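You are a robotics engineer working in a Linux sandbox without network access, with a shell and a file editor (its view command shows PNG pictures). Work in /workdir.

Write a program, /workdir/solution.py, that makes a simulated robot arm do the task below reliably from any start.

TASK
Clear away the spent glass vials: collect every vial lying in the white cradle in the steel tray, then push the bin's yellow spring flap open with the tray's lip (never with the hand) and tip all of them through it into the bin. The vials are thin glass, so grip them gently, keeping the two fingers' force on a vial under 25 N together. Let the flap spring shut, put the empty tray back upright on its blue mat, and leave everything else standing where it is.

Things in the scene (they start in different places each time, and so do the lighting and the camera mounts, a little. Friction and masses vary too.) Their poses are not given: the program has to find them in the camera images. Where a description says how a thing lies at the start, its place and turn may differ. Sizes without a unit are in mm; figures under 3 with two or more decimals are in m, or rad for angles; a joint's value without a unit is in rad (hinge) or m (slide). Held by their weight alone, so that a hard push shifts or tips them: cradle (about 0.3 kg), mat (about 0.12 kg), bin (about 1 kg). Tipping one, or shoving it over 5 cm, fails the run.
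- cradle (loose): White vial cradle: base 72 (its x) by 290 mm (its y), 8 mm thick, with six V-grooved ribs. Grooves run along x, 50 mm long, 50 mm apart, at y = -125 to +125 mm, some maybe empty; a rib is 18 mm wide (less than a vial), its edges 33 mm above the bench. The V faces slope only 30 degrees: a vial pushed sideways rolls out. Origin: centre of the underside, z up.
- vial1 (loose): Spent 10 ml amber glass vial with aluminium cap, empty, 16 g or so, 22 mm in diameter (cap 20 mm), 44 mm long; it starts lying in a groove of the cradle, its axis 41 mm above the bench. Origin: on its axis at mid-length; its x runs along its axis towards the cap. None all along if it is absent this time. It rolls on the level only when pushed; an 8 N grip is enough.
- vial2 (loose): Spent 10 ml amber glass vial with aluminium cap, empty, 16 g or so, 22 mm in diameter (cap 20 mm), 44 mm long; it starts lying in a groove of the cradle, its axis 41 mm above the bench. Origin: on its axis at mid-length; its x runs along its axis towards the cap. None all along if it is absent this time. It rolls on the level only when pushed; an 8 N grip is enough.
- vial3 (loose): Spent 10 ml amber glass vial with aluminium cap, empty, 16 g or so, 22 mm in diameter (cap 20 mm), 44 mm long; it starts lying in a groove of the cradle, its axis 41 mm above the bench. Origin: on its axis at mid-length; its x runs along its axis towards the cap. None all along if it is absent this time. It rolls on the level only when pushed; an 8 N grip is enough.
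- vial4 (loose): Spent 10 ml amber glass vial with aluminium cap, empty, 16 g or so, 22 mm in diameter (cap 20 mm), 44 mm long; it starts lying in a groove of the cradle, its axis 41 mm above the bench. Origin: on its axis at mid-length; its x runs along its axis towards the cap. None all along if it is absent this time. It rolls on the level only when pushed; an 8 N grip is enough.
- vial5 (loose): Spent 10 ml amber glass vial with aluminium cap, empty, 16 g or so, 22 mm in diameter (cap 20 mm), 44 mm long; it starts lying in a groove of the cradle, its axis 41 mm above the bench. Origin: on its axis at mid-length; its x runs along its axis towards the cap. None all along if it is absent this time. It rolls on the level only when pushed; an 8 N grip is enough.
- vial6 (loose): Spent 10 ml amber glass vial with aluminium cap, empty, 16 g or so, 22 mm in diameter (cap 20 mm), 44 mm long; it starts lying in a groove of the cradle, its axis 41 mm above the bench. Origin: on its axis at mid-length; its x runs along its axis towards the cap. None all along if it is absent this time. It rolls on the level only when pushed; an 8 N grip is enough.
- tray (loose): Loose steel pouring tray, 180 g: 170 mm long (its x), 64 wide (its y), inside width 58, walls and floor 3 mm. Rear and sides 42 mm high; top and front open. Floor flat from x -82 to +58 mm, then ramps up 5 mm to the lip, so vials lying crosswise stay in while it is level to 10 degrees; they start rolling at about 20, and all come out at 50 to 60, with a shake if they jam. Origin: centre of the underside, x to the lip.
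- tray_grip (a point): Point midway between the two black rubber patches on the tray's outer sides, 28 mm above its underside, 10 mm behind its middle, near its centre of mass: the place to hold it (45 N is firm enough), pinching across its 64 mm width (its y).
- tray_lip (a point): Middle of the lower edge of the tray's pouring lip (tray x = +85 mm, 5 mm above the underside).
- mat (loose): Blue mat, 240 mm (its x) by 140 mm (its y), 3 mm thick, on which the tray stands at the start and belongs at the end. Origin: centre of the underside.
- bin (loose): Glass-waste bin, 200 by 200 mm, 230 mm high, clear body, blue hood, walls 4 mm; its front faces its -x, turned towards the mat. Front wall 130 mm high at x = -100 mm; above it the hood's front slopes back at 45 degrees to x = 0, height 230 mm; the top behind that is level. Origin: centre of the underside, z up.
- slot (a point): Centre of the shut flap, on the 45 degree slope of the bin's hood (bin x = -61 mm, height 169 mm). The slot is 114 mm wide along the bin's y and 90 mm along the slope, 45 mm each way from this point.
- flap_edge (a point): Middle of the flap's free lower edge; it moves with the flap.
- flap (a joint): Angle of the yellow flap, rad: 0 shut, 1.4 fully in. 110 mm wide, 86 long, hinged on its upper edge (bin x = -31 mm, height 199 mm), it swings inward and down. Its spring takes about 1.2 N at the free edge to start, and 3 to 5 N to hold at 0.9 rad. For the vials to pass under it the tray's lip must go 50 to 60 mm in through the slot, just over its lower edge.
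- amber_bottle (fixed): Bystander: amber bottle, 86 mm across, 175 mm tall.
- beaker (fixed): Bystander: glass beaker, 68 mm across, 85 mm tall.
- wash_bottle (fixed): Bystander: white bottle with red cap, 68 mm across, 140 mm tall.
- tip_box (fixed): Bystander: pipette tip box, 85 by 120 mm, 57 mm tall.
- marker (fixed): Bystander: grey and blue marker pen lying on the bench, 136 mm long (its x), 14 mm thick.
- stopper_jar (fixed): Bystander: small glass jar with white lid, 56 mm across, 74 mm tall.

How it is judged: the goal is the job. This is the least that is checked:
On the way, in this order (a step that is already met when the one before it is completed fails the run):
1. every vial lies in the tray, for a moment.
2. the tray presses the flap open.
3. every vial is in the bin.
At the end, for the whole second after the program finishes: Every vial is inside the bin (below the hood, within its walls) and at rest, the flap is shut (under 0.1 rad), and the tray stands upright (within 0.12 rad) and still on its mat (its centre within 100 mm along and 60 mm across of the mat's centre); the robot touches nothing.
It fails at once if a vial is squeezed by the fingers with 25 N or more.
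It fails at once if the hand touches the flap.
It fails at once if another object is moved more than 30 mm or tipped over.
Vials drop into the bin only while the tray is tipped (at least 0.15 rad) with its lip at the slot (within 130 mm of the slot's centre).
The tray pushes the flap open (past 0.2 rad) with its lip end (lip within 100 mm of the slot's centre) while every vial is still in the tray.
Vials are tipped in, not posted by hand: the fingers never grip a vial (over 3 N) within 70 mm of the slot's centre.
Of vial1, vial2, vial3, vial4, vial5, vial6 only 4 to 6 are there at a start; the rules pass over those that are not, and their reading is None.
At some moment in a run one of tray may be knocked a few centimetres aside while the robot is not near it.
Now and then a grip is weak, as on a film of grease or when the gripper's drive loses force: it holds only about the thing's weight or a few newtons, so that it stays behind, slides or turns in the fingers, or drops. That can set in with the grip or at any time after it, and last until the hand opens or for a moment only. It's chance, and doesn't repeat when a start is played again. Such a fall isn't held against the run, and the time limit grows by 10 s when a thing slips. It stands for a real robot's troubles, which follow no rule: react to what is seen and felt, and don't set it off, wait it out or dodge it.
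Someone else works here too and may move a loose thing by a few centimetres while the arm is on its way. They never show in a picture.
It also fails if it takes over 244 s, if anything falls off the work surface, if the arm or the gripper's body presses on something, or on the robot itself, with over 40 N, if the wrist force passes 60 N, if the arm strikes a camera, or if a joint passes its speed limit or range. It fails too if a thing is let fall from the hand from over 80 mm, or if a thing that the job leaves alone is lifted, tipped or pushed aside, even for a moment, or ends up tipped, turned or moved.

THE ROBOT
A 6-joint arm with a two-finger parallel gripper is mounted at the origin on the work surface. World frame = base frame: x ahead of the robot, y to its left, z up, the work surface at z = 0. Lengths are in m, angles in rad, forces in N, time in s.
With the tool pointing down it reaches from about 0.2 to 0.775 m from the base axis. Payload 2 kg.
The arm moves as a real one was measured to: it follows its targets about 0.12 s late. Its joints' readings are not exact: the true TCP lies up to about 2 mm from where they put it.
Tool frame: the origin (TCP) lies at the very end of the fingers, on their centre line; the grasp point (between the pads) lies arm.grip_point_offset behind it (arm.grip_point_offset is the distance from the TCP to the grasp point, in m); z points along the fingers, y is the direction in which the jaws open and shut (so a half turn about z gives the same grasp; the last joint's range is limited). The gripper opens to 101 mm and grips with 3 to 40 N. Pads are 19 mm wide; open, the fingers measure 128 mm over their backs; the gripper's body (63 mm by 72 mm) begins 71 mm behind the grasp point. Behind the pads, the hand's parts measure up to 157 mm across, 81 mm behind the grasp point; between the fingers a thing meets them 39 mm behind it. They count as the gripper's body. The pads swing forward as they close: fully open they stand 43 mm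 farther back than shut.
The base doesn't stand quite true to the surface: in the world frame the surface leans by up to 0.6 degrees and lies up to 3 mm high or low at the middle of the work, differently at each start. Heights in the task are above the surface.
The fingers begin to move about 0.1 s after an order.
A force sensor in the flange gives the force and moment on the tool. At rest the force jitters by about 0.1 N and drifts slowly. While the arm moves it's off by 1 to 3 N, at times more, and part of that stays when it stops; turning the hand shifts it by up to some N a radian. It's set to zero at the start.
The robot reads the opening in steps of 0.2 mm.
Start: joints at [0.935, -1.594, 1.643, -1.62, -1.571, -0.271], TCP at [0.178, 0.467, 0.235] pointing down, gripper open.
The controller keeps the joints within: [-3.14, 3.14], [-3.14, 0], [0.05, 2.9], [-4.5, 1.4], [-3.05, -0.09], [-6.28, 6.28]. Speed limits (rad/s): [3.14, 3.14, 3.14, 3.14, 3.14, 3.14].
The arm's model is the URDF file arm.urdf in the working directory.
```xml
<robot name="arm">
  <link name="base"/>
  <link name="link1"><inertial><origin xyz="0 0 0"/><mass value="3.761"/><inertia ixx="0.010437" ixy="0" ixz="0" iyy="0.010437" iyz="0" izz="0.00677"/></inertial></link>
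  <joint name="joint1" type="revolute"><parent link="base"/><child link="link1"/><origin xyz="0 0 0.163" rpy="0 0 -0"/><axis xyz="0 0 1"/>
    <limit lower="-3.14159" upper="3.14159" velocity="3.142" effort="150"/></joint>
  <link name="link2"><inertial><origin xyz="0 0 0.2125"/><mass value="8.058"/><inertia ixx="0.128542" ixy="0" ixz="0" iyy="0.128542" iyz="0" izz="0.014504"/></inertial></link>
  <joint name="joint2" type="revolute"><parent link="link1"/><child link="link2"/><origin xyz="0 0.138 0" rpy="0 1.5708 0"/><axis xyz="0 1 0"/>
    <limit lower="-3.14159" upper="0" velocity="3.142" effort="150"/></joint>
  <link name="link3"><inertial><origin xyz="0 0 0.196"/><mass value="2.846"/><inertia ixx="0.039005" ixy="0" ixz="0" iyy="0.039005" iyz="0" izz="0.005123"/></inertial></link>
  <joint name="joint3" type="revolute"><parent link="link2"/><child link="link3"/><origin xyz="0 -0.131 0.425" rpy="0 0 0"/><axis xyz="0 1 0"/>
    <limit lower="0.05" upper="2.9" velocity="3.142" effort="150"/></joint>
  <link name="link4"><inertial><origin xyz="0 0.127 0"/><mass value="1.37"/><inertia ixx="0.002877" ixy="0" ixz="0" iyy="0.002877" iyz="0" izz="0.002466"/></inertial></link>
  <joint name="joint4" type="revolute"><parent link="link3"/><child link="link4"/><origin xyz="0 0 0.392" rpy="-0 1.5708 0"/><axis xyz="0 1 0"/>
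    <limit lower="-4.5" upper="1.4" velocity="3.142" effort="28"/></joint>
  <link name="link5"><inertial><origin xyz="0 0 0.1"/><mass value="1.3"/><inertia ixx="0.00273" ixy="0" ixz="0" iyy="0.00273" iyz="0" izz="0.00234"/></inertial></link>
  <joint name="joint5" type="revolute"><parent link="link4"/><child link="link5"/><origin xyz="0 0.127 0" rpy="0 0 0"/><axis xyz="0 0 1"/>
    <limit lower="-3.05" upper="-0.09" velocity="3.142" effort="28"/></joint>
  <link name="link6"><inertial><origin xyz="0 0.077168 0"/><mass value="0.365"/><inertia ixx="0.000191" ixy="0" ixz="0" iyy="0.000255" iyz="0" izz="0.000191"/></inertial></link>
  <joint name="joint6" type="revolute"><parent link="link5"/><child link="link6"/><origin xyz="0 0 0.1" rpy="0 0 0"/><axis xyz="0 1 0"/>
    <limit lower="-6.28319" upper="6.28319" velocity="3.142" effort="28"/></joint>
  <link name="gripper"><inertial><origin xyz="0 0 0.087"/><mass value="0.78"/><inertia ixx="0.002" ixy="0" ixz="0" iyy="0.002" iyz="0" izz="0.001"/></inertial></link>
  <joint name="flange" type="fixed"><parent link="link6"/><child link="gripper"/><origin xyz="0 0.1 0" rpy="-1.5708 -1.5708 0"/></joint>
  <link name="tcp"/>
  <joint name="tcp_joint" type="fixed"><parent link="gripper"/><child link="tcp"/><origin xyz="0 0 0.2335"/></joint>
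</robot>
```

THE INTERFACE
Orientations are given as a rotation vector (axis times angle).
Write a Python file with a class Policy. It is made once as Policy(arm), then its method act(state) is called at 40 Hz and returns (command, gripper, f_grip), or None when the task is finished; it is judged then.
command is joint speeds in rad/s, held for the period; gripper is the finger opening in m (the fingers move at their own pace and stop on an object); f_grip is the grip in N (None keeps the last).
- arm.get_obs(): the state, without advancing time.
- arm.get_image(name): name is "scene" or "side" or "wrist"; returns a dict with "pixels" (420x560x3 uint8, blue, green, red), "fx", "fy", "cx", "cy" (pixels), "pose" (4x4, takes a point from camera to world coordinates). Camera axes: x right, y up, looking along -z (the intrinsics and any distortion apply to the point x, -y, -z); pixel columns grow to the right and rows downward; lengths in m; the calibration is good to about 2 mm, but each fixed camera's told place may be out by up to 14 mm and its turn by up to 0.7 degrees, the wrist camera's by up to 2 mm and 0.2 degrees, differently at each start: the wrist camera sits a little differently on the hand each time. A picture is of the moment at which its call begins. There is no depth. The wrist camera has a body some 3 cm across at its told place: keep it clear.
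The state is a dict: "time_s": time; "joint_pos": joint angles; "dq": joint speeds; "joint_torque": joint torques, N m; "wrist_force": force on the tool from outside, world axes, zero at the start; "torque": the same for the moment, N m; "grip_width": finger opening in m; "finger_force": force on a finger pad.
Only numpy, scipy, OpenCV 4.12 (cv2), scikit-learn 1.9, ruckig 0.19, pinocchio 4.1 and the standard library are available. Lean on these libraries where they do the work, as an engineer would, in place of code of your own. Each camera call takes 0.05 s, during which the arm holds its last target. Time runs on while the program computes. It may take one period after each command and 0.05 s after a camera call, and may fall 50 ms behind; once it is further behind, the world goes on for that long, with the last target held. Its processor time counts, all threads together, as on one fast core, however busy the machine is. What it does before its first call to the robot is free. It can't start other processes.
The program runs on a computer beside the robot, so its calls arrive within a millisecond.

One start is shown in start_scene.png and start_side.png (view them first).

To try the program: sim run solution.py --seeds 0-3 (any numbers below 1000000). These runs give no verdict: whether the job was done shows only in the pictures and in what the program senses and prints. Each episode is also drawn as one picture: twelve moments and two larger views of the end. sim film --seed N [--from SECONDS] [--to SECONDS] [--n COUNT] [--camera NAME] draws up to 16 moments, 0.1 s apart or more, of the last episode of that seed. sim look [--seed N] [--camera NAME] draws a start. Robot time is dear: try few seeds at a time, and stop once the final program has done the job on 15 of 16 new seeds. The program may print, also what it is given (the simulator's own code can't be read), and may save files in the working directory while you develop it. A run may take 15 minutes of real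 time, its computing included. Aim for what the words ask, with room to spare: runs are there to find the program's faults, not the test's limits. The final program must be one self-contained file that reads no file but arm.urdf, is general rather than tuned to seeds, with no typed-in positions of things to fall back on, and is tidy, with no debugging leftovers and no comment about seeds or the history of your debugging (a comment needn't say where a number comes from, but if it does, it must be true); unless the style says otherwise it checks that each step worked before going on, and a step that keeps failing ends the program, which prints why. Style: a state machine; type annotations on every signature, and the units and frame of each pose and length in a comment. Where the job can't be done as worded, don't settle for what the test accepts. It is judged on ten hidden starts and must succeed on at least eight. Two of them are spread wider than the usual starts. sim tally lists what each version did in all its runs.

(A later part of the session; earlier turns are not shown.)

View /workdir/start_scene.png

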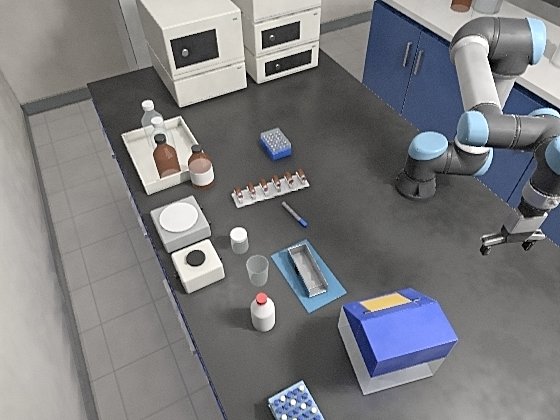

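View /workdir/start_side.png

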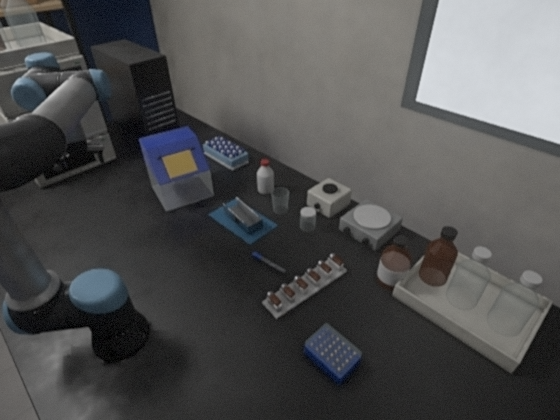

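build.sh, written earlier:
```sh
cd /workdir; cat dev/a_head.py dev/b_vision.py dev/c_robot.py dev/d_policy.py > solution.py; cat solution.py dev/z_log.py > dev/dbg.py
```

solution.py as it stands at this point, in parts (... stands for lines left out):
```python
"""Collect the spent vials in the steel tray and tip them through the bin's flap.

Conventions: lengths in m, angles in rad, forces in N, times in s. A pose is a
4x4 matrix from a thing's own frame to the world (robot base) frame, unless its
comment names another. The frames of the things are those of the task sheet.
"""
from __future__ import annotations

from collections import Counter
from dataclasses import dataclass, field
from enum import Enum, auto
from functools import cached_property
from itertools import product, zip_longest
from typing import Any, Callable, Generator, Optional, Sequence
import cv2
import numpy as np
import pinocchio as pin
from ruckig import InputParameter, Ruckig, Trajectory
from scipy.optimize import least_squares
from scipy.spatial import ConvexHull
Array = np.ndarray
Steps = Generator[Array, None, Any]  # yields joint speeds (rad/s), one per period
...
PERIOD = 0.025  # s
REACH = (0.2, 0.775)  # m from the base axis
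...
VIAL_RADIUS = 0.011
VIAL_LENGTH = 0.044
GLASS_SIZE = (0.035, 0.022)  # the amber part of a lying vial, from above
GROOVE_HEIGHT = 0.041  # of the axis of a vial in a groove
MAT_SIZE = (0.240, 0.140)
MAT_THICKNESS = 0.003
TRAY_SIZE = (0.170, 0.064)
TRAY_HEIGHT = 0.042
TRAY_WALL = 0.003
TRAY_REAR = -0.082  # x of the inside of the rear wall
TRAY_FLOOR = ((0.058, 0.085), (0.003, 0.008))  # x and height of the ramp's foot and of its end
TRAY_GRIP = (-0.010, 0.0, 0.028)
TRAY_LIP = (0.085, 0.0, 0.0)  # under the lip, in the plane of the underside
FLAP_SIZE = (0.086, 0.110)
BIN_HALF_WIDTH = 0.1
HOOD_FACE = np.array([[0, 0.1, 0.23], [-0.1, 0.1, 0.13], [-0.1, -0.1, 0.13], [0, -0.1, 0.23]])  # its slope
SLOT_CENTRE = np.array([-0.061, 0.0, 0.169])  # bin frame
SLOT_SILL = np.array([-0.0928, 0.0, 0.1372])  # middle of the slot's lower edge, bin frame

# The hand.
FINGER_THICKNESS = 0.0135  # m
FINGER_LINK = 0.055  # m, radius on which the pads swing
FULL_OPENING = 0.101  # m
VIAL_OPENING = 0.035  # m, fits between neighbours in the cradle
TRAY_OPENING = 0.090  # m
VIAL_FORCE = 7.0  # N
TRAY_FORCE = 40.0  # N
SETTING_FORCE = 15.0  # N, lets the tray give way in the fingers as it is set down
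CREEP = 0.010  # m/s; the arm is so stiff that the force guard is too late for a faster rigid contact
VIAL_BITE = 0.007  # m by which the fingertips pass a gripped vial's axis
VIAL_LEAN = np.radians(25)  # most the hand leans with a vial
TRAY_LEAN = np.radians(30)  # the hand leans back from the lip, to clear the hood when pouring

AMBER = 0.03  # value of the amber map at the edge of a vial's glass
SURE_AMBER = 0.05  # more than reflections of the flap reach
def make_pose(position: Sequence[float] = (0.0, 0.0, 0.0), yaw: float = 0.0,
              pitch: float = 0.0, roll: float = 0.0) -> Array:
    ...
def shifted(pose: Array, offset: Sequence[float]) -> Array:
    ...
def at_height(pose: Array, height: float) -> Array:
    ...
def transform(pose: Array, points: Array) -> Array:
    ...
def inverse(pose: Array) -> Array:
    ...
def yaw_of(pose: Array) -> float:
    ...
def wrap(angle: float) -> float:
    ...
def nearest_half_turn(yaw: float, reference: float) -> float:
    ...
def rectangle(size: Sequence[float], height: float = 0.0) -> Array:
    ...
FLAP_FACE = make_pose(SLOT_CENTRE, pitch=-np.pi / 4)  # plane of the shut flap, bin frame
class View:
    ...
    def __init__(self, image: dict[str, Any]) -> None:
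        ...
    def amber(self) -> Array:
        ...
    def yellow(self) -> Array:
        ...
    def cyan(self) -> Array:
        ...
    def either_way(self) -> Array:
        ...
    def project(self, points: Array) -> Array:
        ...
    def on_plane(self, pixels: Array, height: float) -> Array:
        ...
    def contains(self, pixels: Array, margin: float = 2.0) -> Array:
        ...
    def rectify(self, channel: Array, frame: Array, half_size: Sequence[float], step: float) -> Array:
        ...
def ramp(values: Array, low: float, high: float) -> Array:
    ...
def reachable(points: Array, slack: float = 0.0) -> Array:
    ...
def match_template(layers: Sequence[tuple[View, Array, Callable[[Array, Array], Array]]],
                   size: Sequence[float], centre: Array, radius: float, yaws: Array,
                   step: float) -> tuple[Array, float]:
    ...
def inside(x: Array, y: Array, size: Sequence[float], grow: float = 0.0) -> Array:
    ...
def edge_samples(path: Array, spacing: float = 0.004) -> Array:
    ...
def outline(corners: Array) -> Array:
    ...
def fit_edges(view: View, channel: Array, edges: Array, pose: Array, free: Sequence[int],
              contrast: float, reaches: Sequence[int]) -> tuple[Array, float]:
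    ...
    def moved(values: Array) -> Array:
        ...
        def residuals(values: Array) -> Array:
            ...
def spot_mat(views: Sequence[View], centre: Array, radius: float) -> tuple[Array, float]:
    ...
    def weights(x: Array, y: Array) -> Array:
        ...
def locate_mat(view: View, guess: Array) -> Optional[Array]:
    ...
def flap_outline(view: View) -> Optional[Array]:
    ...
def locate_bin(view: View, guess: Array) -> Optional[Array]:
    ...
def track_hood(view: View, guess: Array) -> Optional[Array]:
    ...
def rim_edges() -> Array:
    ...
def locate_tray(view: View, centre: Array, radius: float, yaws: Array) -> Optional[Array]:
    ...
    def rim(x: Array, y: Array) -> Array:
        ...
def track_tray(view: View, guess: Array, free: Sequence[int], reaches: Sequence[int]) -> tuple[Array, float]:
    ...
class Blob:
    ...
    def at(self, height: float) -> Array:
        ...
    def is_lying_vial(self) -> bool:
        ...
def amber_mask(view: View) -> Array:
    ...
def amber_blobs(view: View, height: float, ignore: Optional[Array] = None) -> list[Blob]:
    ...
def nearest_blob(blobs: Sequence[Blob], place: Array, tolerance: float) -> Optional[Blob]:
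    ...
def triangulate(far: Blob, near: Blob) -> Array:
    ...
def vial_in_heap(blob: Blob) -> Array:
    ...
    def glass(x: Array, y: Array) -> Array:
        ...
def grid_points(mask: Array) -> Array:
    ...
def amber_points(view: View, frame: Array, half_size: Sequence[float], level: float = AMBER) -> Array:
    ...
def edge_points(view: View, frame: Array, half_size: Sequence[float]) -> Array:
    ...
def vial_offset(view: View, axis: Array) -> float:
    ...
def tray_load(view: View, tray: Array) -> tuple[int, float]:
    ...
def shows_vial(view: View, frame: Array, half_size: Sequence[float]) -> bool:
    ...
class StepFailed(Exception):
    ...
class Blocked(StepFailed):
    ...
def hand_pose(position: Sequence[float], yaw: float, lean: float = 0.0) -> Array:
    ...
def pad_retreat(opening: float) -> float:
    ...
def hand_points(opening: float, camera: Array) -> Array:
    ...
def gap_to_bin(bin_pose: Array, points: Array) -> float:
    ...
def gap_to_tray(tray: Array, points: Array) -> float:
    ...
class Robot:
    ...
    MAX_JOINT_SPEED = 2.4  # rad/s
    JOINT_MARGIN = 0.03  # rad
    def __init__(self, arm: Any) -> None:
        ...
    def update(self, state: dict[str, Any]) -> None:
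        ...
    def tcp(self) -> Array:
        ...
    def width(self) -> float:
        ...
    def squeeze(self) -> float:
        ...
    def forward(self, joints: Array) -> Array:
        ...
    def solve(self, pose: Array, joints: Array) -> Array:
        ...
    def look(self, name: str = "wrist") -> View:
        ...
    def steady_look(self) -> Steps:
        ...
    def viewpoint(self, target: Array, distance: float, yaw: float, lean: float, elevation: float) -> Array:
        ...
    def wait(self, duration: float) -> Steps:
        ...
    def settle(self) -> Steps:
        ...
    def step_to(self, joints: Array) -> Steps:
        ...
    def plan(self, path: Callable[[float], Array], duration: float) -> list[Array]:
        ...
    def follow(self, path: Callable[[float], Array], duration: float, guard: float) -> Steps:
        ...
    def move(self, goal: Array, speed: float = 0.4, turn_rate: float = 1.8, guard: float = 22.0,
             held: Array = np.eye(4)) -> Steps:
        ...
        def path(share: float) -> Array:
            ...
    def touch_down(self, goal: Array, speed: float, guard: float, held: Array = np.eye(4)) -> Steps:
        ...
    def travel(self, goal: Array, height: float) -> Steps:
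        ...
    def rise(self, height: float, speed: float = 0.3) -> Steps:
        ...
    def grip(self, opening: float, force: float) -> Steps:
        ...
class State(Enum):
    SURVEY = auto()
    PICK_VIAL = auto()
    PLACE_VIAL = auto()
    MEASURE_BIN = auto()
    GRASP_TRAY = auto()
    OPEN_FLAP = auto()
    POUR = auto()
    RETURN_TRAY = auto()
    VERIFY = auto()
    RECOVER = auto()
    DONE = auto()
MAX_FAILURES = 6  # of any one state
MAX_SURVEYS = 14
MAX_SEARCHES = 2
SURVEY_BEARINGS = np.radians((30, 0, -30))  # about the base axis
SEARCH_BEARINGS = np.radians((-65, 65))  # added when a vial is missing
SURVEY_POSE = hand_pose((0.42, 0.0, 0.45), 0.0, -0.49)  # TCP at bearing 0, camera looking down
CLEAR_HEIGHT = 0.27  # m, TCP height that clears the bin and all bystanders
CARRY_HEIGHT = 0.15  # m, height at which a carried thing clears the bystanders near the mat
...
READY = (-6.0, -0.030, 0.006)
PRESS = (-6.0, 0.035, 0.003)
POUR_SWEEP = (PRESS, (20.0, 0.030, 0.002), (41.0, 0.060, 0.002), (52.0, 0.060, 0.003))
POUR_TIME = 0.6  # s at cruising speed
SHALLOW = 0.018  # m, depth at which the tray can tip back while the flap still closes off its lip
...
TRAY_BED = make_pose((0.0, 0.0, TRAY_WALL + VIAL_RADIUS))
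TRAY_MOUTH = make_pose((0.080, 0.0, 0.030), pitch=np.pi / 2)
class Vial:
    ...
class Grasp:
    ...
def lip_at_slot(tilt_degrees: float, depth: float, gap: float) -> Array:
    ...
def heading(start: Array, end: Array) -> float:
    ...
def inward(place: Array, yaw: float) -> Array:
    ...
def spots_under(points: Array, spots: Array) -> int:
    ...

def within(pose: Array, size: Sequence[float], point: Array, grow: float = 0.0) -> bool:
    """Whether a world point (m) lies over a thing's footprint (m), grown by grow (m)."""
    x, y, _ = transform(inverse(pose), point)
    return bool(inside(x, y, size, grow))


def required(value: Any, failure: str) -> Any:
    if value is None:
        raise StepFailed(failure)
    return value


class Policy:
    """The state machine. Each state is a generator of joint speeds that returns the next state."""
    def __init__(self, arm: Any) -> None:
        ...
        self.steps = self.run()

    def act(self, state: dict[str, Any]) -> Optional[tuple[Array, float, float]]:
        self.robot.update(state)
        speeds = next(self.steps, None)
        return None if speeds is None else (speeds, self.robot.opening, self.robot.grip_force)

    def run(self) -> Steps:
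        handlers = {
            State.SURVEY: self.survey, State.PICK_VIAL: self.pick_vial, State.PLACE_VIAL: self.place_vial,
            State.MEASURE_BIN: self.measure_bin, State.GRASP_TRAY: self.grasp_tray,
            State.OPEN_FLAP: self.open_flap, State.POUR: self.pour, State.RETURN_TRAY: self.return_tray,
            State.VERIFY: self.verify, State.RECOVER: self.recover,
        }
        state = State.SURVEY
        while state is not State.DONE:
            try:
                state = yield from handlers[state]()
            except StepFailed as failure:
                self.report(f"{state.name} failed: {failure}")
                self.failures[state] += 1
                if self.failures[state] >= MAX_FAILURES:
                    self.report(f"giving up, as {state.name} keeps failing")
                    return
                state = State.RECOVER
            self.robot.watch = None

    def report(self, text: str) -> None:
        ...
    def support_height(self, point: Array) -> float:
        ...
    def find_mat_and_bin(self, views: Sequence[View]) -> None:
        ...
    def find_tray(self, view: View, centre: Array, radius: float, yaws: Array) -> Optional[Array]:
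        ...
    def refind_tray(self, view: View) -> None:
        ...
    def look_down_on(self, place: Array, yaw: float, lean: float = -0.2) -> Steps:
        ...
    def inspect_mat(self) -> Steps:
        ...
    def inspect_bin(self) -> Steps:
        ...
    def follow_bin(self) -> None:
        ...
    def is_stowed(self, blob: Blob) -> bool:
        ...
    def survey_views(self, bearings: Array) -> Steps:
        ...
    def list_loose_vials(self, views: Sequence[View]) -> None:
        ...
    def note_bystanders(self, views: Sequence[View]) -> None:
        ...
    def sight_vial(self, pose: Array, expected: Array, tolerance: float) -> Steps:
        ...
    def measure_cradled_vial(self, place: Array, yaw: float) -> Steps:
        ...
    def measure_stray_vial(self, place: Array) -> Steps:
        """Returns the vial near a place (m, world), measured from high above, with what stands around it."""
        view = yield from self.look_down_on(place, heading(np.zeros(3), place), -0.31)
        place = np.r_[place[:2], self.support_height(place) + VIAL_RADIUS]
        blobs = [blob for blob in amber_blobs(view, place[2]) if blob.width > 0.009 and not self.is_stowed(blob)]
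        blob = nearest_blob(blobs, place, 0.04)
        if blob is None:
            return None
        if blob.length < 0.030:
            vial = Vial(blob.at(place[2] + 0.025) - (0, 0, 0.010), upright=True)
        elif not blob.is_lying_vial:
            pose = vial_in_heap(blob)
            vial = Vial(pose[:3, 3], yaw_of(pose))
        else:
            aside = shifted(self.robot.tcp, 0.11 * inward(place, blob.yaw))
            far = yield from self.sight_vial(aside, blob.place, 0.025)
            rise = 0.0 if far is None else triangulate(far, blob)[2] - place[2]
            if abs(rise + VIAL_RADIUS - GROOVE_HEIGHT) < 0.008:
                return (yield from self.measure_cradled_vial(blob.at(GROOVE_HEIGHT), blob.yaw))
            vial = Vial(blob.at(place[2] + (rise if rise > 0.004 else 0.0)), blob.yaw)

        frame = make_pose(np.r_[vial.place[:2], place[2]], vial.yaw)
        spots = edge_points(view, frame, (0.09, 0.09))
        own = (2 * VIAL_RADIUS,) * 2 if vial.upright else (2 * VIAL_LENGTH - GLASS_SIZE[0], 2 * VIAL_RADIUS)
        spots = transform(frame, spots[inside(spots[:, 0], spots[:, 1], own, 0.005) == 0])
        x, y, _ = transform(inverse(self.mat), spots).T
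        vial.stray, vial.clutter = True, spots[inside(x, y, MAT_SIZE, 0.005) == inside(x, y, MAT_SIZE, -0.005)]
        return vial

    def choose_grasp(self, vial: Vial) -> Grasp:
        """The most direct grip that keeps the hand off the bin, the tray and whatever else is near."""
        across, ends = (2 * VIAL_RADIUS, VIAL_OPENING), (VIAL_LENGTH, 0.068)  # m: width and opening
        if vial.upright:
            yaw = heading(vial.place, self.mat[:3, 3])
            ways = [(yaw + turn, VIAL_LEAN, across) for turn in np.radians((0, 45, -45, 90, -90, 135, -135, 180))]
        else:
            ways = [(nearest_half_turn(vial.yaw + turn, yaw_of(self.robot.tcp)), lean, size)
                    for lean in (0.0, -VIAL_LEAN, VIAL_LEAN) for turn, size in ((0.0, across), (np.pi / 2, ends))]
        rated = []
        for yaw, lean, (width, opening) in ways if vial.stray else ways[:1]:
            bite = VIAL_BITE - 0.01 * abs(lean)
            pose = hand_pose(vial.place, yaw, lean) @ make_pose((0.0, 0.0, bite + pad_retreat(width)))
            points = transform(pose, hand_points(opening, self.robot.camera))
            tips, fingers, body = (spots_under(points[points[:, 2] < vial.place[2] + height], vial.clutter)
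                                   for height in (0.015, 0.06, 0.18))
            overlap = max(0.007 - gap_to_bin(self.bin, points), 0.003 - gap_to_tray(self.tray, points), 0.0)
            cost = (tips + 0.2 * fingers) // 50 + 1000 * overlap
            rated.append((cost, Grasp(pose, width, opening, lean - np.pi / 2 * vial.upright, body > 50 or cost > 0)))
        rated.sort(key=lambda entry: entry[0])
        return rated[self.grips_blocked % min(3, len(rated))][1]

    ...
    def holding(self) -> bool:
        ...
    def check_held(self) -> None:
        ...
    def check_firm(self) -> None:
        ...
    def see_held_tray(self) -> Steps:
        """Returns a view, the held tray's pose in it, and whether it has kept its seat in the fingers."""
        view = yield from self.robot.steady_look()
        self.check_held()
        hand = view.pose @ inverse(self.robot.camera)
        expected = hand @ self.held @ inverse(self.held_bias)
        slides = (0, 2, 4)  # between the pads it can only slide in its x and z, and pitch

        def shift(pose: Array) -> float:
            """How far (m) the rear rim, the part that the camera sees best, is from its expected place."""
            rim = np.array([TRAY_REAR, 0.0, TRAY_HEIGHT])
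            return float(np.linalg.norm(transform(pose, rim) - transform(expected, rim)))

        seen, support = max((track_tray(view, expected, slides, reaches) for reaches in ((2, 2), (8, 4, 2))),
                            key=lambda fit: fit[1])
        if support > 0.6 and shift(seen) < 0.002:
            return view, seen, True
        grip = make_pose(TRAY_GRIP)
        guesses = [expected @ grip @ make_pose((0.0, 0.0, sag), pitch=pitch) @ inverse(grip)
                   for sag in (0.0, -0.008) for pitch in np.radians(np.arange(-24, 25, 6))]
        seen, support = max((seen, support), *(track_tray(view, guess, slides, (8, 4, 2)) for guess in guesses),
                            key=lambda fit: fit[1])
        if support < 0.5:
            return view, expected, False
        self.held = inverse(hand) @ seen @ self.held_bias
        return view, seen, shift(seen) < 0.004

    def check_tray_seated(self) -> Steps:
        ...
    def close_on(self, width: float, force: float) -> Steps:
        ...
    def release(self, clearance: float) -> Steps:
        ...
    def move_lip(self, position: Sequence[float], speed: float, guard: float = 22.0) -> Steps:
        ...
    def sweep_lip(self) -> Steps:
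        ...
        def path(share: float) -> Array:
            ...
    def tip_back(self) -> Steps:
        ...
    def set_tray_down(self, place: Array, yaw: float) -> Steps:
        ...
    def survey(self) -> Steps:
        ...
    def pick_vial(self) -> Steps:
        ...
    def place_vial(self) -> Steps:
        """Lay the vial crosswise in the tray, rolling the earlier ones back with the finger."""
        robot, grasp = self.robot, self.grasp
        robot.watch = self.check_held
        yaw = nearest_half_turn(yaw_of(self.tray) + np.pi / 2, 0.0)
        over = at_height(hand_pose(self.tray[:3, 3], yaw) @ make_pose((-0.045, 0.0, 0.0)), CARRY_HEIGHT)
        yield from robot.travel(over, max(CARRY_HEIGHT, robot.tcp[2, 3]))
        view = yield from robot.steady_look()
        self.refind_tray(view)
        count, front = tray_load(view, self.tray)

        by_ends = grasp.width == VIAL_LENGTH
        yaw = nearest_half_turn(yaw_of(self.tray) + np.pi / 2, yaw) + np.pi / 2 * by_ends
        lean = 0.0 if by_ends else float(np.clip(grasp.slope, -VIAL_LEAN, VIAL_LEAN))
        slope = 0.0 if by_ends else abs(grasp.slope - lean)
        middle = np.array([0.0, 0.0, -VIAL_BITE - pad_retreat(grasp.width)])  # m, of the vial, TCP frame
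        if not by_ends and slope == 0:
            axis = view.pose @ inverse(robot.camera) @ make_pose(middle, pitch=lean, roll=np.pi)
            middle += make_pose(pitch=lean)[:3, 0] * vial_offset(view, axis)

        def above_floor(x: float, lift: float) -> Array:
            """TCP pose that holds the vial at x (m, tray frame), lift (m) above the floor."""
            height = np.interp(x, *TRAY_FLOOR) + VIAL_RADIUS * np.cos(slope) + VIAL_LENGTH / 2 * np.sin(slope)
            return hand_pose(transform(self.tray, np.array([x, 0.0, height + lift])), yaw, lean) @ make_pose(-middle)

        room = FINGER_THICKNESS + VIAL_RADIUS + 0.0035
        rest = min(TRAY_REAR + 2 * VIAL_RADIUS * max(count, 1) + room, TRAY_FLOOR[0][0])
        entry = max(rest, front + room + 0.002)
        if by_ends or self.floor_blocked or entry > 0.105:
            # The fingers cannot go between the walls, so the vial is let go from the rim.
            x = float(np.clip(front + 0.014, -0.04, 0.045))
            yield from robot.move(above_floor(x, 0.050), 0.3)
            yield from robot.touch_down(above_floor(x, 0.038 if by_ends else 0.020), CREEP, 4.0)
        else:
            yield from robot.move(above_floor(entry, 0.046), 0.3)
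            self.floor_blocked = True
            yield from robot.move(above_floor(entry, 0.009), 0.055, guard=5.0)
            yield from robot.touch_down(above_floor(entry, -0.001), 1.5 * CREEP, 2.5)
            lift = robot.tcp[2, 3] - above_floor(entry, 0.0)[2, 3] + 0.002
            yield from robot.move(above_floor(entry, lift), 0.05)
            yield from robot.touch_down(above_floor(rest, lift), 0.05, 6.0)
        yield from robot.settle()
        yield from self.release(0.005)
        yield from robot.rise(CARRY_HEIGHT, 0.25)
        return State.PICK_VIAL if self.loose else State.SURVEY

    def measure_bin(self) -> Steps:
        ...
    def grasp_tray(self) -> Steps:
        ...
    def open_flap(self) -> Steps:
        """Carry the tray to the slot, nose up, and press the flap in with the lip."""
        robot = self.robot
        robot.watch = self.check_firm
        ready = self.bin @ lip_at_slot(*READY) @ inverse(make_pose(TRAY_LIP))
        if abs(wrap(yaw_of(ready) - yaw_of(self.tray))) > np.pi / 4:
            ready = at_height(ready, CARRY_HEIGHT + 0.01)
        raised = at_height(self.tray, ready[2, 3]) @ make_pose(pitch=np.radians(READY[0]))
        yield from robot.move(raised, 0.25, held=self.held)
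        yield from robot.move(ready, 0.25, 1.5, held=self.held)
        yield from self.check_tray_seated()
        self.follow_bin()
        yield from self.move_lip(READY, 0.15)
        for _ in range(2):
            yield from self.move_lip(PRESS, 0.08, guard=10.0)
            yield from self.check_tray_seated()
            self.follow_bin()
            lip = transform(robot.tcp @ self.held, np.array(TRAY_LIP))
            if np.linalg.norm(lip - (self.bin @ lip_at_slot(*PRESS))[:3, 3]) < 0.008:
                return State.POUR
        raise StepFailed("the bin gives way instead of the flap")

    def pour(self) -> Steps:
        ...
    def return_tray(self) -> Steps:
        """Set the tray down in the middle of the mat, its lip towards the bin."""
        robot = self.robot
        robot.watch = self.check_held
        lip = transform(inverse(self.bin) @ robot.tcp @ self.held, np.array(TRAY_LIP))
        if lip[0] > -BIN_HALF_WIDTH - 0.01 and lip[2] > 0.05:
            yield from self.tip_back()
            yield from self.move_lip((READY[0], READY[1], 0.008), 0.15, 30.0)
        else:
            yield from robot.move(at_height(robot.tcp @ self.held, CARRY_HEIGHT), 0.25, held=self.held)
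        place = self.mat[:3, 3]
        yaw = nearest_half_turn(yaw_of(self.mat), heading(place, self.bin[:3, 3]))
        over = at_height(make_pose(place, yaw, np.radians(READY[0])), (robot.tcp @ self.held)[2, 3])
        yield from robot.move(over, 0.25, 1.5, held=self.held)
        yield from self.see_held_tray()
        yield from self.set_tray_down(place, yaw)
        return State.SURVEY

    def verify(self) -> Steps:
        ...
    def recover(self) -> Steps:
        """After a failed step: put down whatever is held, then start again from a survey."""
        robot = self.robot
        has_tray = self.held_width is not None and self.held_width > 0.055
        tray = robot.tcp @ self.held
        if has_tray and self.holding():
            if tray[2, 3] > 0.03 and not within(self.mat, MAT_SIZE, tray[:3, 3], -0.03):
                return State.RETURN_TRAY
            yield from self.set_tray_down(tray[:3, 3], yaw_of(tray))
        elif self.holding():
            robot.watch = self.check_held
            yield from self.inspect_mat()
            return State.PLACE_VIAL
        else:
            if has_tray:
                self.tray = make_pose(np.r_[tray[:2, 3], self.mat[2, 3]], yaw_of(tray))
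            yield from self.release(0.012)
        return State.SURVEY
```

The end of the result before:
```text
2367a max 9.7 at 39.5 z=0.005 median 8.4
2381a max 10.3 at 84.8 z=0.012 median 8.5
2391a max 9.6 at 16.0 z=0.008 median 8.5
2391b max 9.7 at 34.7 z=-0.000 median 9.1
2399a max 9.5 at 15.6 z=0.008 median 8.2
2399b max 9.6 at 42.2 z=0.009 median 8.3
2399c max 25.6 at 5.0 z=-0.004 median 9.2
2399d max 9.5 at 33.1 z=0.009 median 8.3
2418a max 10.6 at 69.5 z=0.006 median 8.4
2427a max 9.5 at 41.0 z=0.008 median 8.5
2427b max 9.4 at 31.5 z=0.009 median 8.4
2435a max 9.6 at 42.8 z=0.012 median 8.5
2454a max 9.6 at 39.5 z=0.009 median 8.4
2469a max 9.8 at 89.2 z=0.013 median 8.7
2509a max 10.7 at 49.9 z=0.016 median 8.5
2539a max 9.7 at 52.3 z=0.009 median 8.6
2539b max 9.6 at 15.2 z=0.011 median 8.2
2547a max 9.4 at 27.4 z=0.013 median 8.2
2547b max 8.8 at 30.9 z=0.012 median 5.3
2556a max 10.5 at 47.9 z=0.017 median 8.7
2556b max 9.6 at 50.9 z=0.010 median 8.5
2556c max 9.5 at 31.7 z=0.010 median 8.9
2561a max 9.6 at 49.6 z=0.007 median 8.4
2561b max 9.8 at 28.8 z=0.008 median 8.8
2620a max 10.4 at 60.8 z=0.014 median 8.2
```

```bash
cd /workdir && python3 - <<'E'
exec(open('dev/ed.py').read())
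sub(A,"VIAL_FORCE = 7.0  # N\n","VIAL_FORCE = 6.0  # N, for each finger\n")
sub(A,'''"""Collect the spent vials in the steel tray and tip them through the bin's flap.

''','''"""Collect the spent vials in the steel tray and tip them through the bin's flap.

The wrist camera surveys the bench; each vial is measured from close by and laid crosswise in
the tray; the tray's lip presses the flap in and the tray is tipped; it goes back on its mat, and
a last survey checks the result. Any failed step leads, through RECOVER, to a new survey.

''')
sub(D,'''        self.robot.update(state)
        speeds''','''        """Joint speeds (rad/s), finger opening (m) and grip (N) for the next period; None at the end."""
        self.robot.update(state)
        speeds''')
sub(D,'''    def run(self) -> Steps:
''','''    def run(self) -> Steps:
        """Step through the states until the job is done or one of them keeps failing."""
''')
sub(D,'''def required(value: Any, failure: str) -> Any:
''','''def required(value: Any, failure: str) -> Any:
    """The value; if it is None the step fails."""
''')
sub(D,'''        room = FINGER_THICKNESS + VIAL_RADIUS + 0.0035
        rest =''','''        # The vial goes in at x = entry, ahead of the others, and is left at x = rest (m, tray frame).
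        room = FINGER_THICKNESS + VIAL_RADIUS + 0.0035
        rest =''')
sub(D,'''        if blob.length < 0.030:
            vial = Vial(''','''        if blob.length < 0.030:  # seen end on
            vial = Vial(''')
sub(D,"            rise = 0.0 if far is None else triangulate(far, blob)[2] - place[2]\n","            rise = 0.0 if far is None else triangulate(far, blob)[2] - place[2]  # m, of what it lies on\n")
sub(D,'''        frame = make_pose(np.r_[vial.place[:2], place[2]], vial.yaw)
        spots = edge_points(view, frame, (0.09, 0.09))
        own = (2 * VIAL_RADIUS,) * 2 if vial.upright else (2 * VIAL_LENGTH - GLASS_SIZE[0], 2 * VIAL_RADIUS)
        spots = transform(frame, spots[inside(spots[:, 0], spots[:, 1], own, 0.005) == 0])
        x, y, _ = transform(inverse(self.mat), spots).T
        vial.stray, vial.clutter = True, spots[inside(x, y, MAT_SIZE, 0.005) == inside(x, y, MAT_SIZE, -0.005)]
        return vial
''','''        vial.stray, vial.clutter = True, self.clutter_around(view, vial)
        return vial

    def clutter_around(self, view: View, vial: Vial) -> Array:
        """Spots (m, world) on the outlines of things near a vial, its own and the flat mat's left out."""
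        frame = make_pose(np.r_[vial.place[:2], self.support_height(vial.place) + VIAL_RADIUS], vial.yaw)
        spots = edge_points(view, frame, (0.09, 0.09))
        length = 2 * VIAL_RADIUS if vial.upright else 2 * VIAL_LENGTH - GLASS_SIZE[0]  # m, the cap at either end
        spots = transform(frame, spots[inside(spots[:, 0], spots[:, 1], (length, 2 * VIAL_RADIUS), 0.005) == 0])
        x, y, _ = transform(inverse(self.mat), spots).T
        return spots[inside(x, y, MAT_SIZE, 0.005) == inside(x, y, MAT_SIZE, -0.005)]
''')
sub(D,"blob.yaw)\n\n        vial.stray,","blob.yaw)\n        vial.stray,")
sub(D,"            bite = VIAL_BITE - 0.01 * abs(lean)\n","            bite = VIAL_BITE - 0.01 * abs(lean)  # m; a leaning fingertip's corner dips lower\n")
sub(D,'''                                   for height in (0.015, 0.06, 0.18))
            overlap = max(0.007 - gap_to_bin(self.bin, points), 0.003 - gap_to_tray(self.tray, points), 0.0)
''','''                                   for height in (0.015, 0.06, 0.18))  # m above the vial
            overlap = max(0.007 - gap_to_bin(self.bin, points), 0.003 - gap_to_tray(self.tray, points), 0.0)  # m
''')
sub(D,"        over = at_height(hand_pose(self.tray[:3, 3], yaw) @ make_pose((-0.045, 0.0, 0.0)), CARRY_HEIGHT)\n","        over = at_height(hand_pose(self.tray[:3, 3], yaw) @ make_pose((-0.045, 0.0, 0.0)), CARRY_HEIGHT)  # TCP\n")
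sub(D,"        ready = self.bin @ lip_at_slot(*READY) @ inverse(make_pose(TRAY_LIP))\n","        ready = self.bin @ lip_at_slot(*READY) @ inverse(make_pose(TRAY_LIP))  # tray, world\n")
sub(D,"        lip = transform(inverse(self.bin) @ robot.tcp @ self.held, np.array(TRAY_LIP))\n","        lip = transform(inverse(self.bin) @ robot.tcp @ self.held, np.array(TRAY_LIP))  # m, bin frame\n")
sub(D,"            lip = transform(robot.tcp @ self.held, np.array(TRAY_LIP))\n","            lip = transform(robot.tcp @ self.held, np.array(TRAY_LIP))  # m, world\n")
sub(D,"        has_tray = self.held_width is not None and self.held_width > 0.055\n","        has_tray = self.held_width is not None and self.held_width > (VIAL_LENGTH + TRAY_SIZE[1]) / 2\n")
sub(D,"        hand = view.pose @ inverse(self.robot.camera)\n        expected = hand @ self.held @ inverse(self.held_bias)\n","        hand = view.pose @ inverse(self.robot.camera)  # TCP, world\n        expected = hand @ self.held @ inverse(self.held_bias)  # tray, world\n")
E
sh dev/build.sh; python3 - <<'E'
import ast,re
s=open('/workdir/solution.py').read(); t=ast.parse(s)
for n in ast.walk(t):
    if isinstance(n,ast.FunctionDef):
        if n.returns is None or any(a.annotation is None and a.arg!='self' for a in n.args.args): print('annot',n.name)
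names=[n.name for n in ast.walk(t) if isinstance(n,(ast.FunctionDef,ast.ClassDef))]+[x.id for n in t.body if isinstance(n,ast.Assign) for x in n.targets]+[a.asname or a.name for n in t.body if isinstance(n,(ast.Import,ast.ImportFrom)) for a in n.names]+list(set(re.findall(r'self\.(\w+)',s)))
print('unused',[n for n in names if len(re.findall(r'\b'+n+r'\b',s))<2])
print('long',[(i+1,len(l)) for i,l in enumerate(s.split('\n')) if len(l)>120], 'lines',s.count('\n'), 'triple blank',len(re.findall(r'\n\n\n\n',s)), re.findall(r'seed|debug|TODO',s,re.I))
E
sed -n 1,85p solution.py; grep -n -B3 -A3 '^# -----' solution.py | head -60
```

```text
unused ['Policy', 'act', 'annotations']
long [] lines 1396 triple blank 0 []
"""Collect the spent vials in the steel tray and tip them through the bin's flap.

The wrist camera surveys the bench; each vial is measured from close by and laid crosswise in
the tray; the tray's lip presses the flap in and the tray is tipped; it goes back on its mat, and
a last survey checks the result. Any failed step leads, through RECOVER, to a new survey.

Conventions: lengths in m, angles in rad, forces in N, times in s. A pose is a
4x4 matrix from a thing's own frame to the world (robot base) frame, unless its
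comment names another. The frames of the things are those of the task sheet.
"""
from __future__ import annotations

from collections import Counter
from dataclasses import dataclass, field
from enum import Enum, auto
from functools import cached_property
from itertools import product, zip_longest
from typing import Any, Callable, Generator, Optional, Sequence

import cv2
import numpy as np
import pinocchio as pin
from ruckig import InputParameter, Ruckig, Trajectory
from scipy.optimize import least_squares
from scipy.spatial import ConvexHull

Array = np.ndarray
Steps = Generator[Array, None, Any]  # yields joint speeds (rad/s), one per period

cv2.setNumThreads(1)

PERIOD = 0.025  # s
REACH = (0.2, 0.775)  # m from the base axis

# Sizes of the things, m, each in its own frame.
VIAL_RADIUS = 0.011
VIAL_LENGTH = 0.044
GLASS_SIZE = (0.035, 0.022)  # the amber part of a lying vial, from above
GROOVE_HEIGHT = 0.041  # of the axis of a vial in a groove
MAT_SIZE = (0.240, 0.140)
MAT_THICKNESS = 0.003
TRAY_SIZE = (0.170, 0.064)
TRAY_HEIGHT = 0.042
TRAY_WALL = 0.003
TRAY_REAR = -0.082  # x of the inside of the rear wall
TRAY_FLOOR = ((0.058, 0.085), (0.003, 0.008))  # x and height of the ramp's foot and of its end
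TRAY_GRIP = (-0.010, 0.0, 0.028)
TRAY_LIP = (0.085, 0.0, 0.0)  # under the lip, in the plane of the underside
FLAP_SIZE = (0.086, 0.110)
BIN_HALF_WIDTH = 0.1
HOOD_FACE = np.array([[0, 0.1, 0.23], [-0.1, 0.1, 0.13], [-0.1, -0.1, 0.13], [0, -0.1, 0.23]])  # its slope
SLOT_CENTRE = np.array([-0.061, 0.0, 0.169])  # bin frame
SLOT_SILL = np.array([-0.0928, 0.0, 0.1372])  # middle of the slot's lower edge, bin frame

# The hand.
FINGER_THICKNESS = 0.0135  # m
FINGER_LINK = 0.055  # m, radius on which the pads swing
FULL_OPENING = 0.101  # m
VIAL_OPENING = 0.035  # m, fits between neighbours in the cradle
TRAY_OPENING = 0.090  # m
VIAL_FORCE = 6.0  # N, for each finger
TRAY_FORCE = 40.0  # N
SETTING_FORCE = 15.0  # N, lets the tray give way in the fingers as it is set down
CREEP = 0.010  # m/s; the arm is so stiff that the force guard is too late for a faster rigid contact
VIAL_BITE = 0.007  # m by which the fingertips pass a gripped vial's axis
VIAL_LEAN = np.radians(25)  # most the hand leans with a vial
TRAY_LEAN = np.radians(30)  # the hand leans back from the lip, to clear the hood when pouring

AMBER = 0.03  # value of the amber map at the edge of a vial's glass
SURE_AMBER = 0.05  # more than reflections of the flap reach


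# ---------------------------------------------------------------- geometry

def make_pose(position: Sequence[float] = (0.0, 0.0, 0.0), yaw: float = 0.0,
              pitch: float = 0.0, roll: float = 0.0) -> Array:
    """Pose from a position (m) and z-y-x angles (rad); positive pitch lowers the x axis."""
    pose = np.eye(4)
    pose[:3, :3] = pin.rpy.rpyToMatrix(roll, pitch, yaw)
    pose[:3, 3] = position
    return pose


def shifted(pose: Array, offset: Sequence[float]) -> Array:
    """The pose moved by an offset (m) given in the frame that the pose maps into."""
70-SURE_AMBER = 0.05  # more than reflections of the flap reach
71-
72-
73:# ---------------------------------------------------------------- geometry
74-
75-def make_pose(position: Sequence[float] = (0.0, 0.0, 0.0), yaw: float = 0.0,
76-              pitch: float = 0.0, roll: float = 0.0) -> Array:
--
120-    return np.array([[x, y, height], [-x, y, height], [-x, -y, height], [x, -y, height]])
121-
122-
123:# ------------------------------------------------------------------ vision
124-
125-FLAP_FACE = make_pose(SLOT_CENTRE, pitch=-np.pi / 4)  # plane of the shut flap, bin frame
126-
--
490-    return len(amber_points(view, frame, half_size, SURE_AMBER)) >= 80
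491-
492-
493:# ------------------------------------------------------------------- robot
494-
495-class StepFailed(Exception):
496-    """A step did not do what it should; the state machine decides how to go on."""
--
705-                break
706-
707-
708:# ------------------------------------------------------------------ policy
709-
710-class State(Enum):
711-    SURVEY = auto()
```

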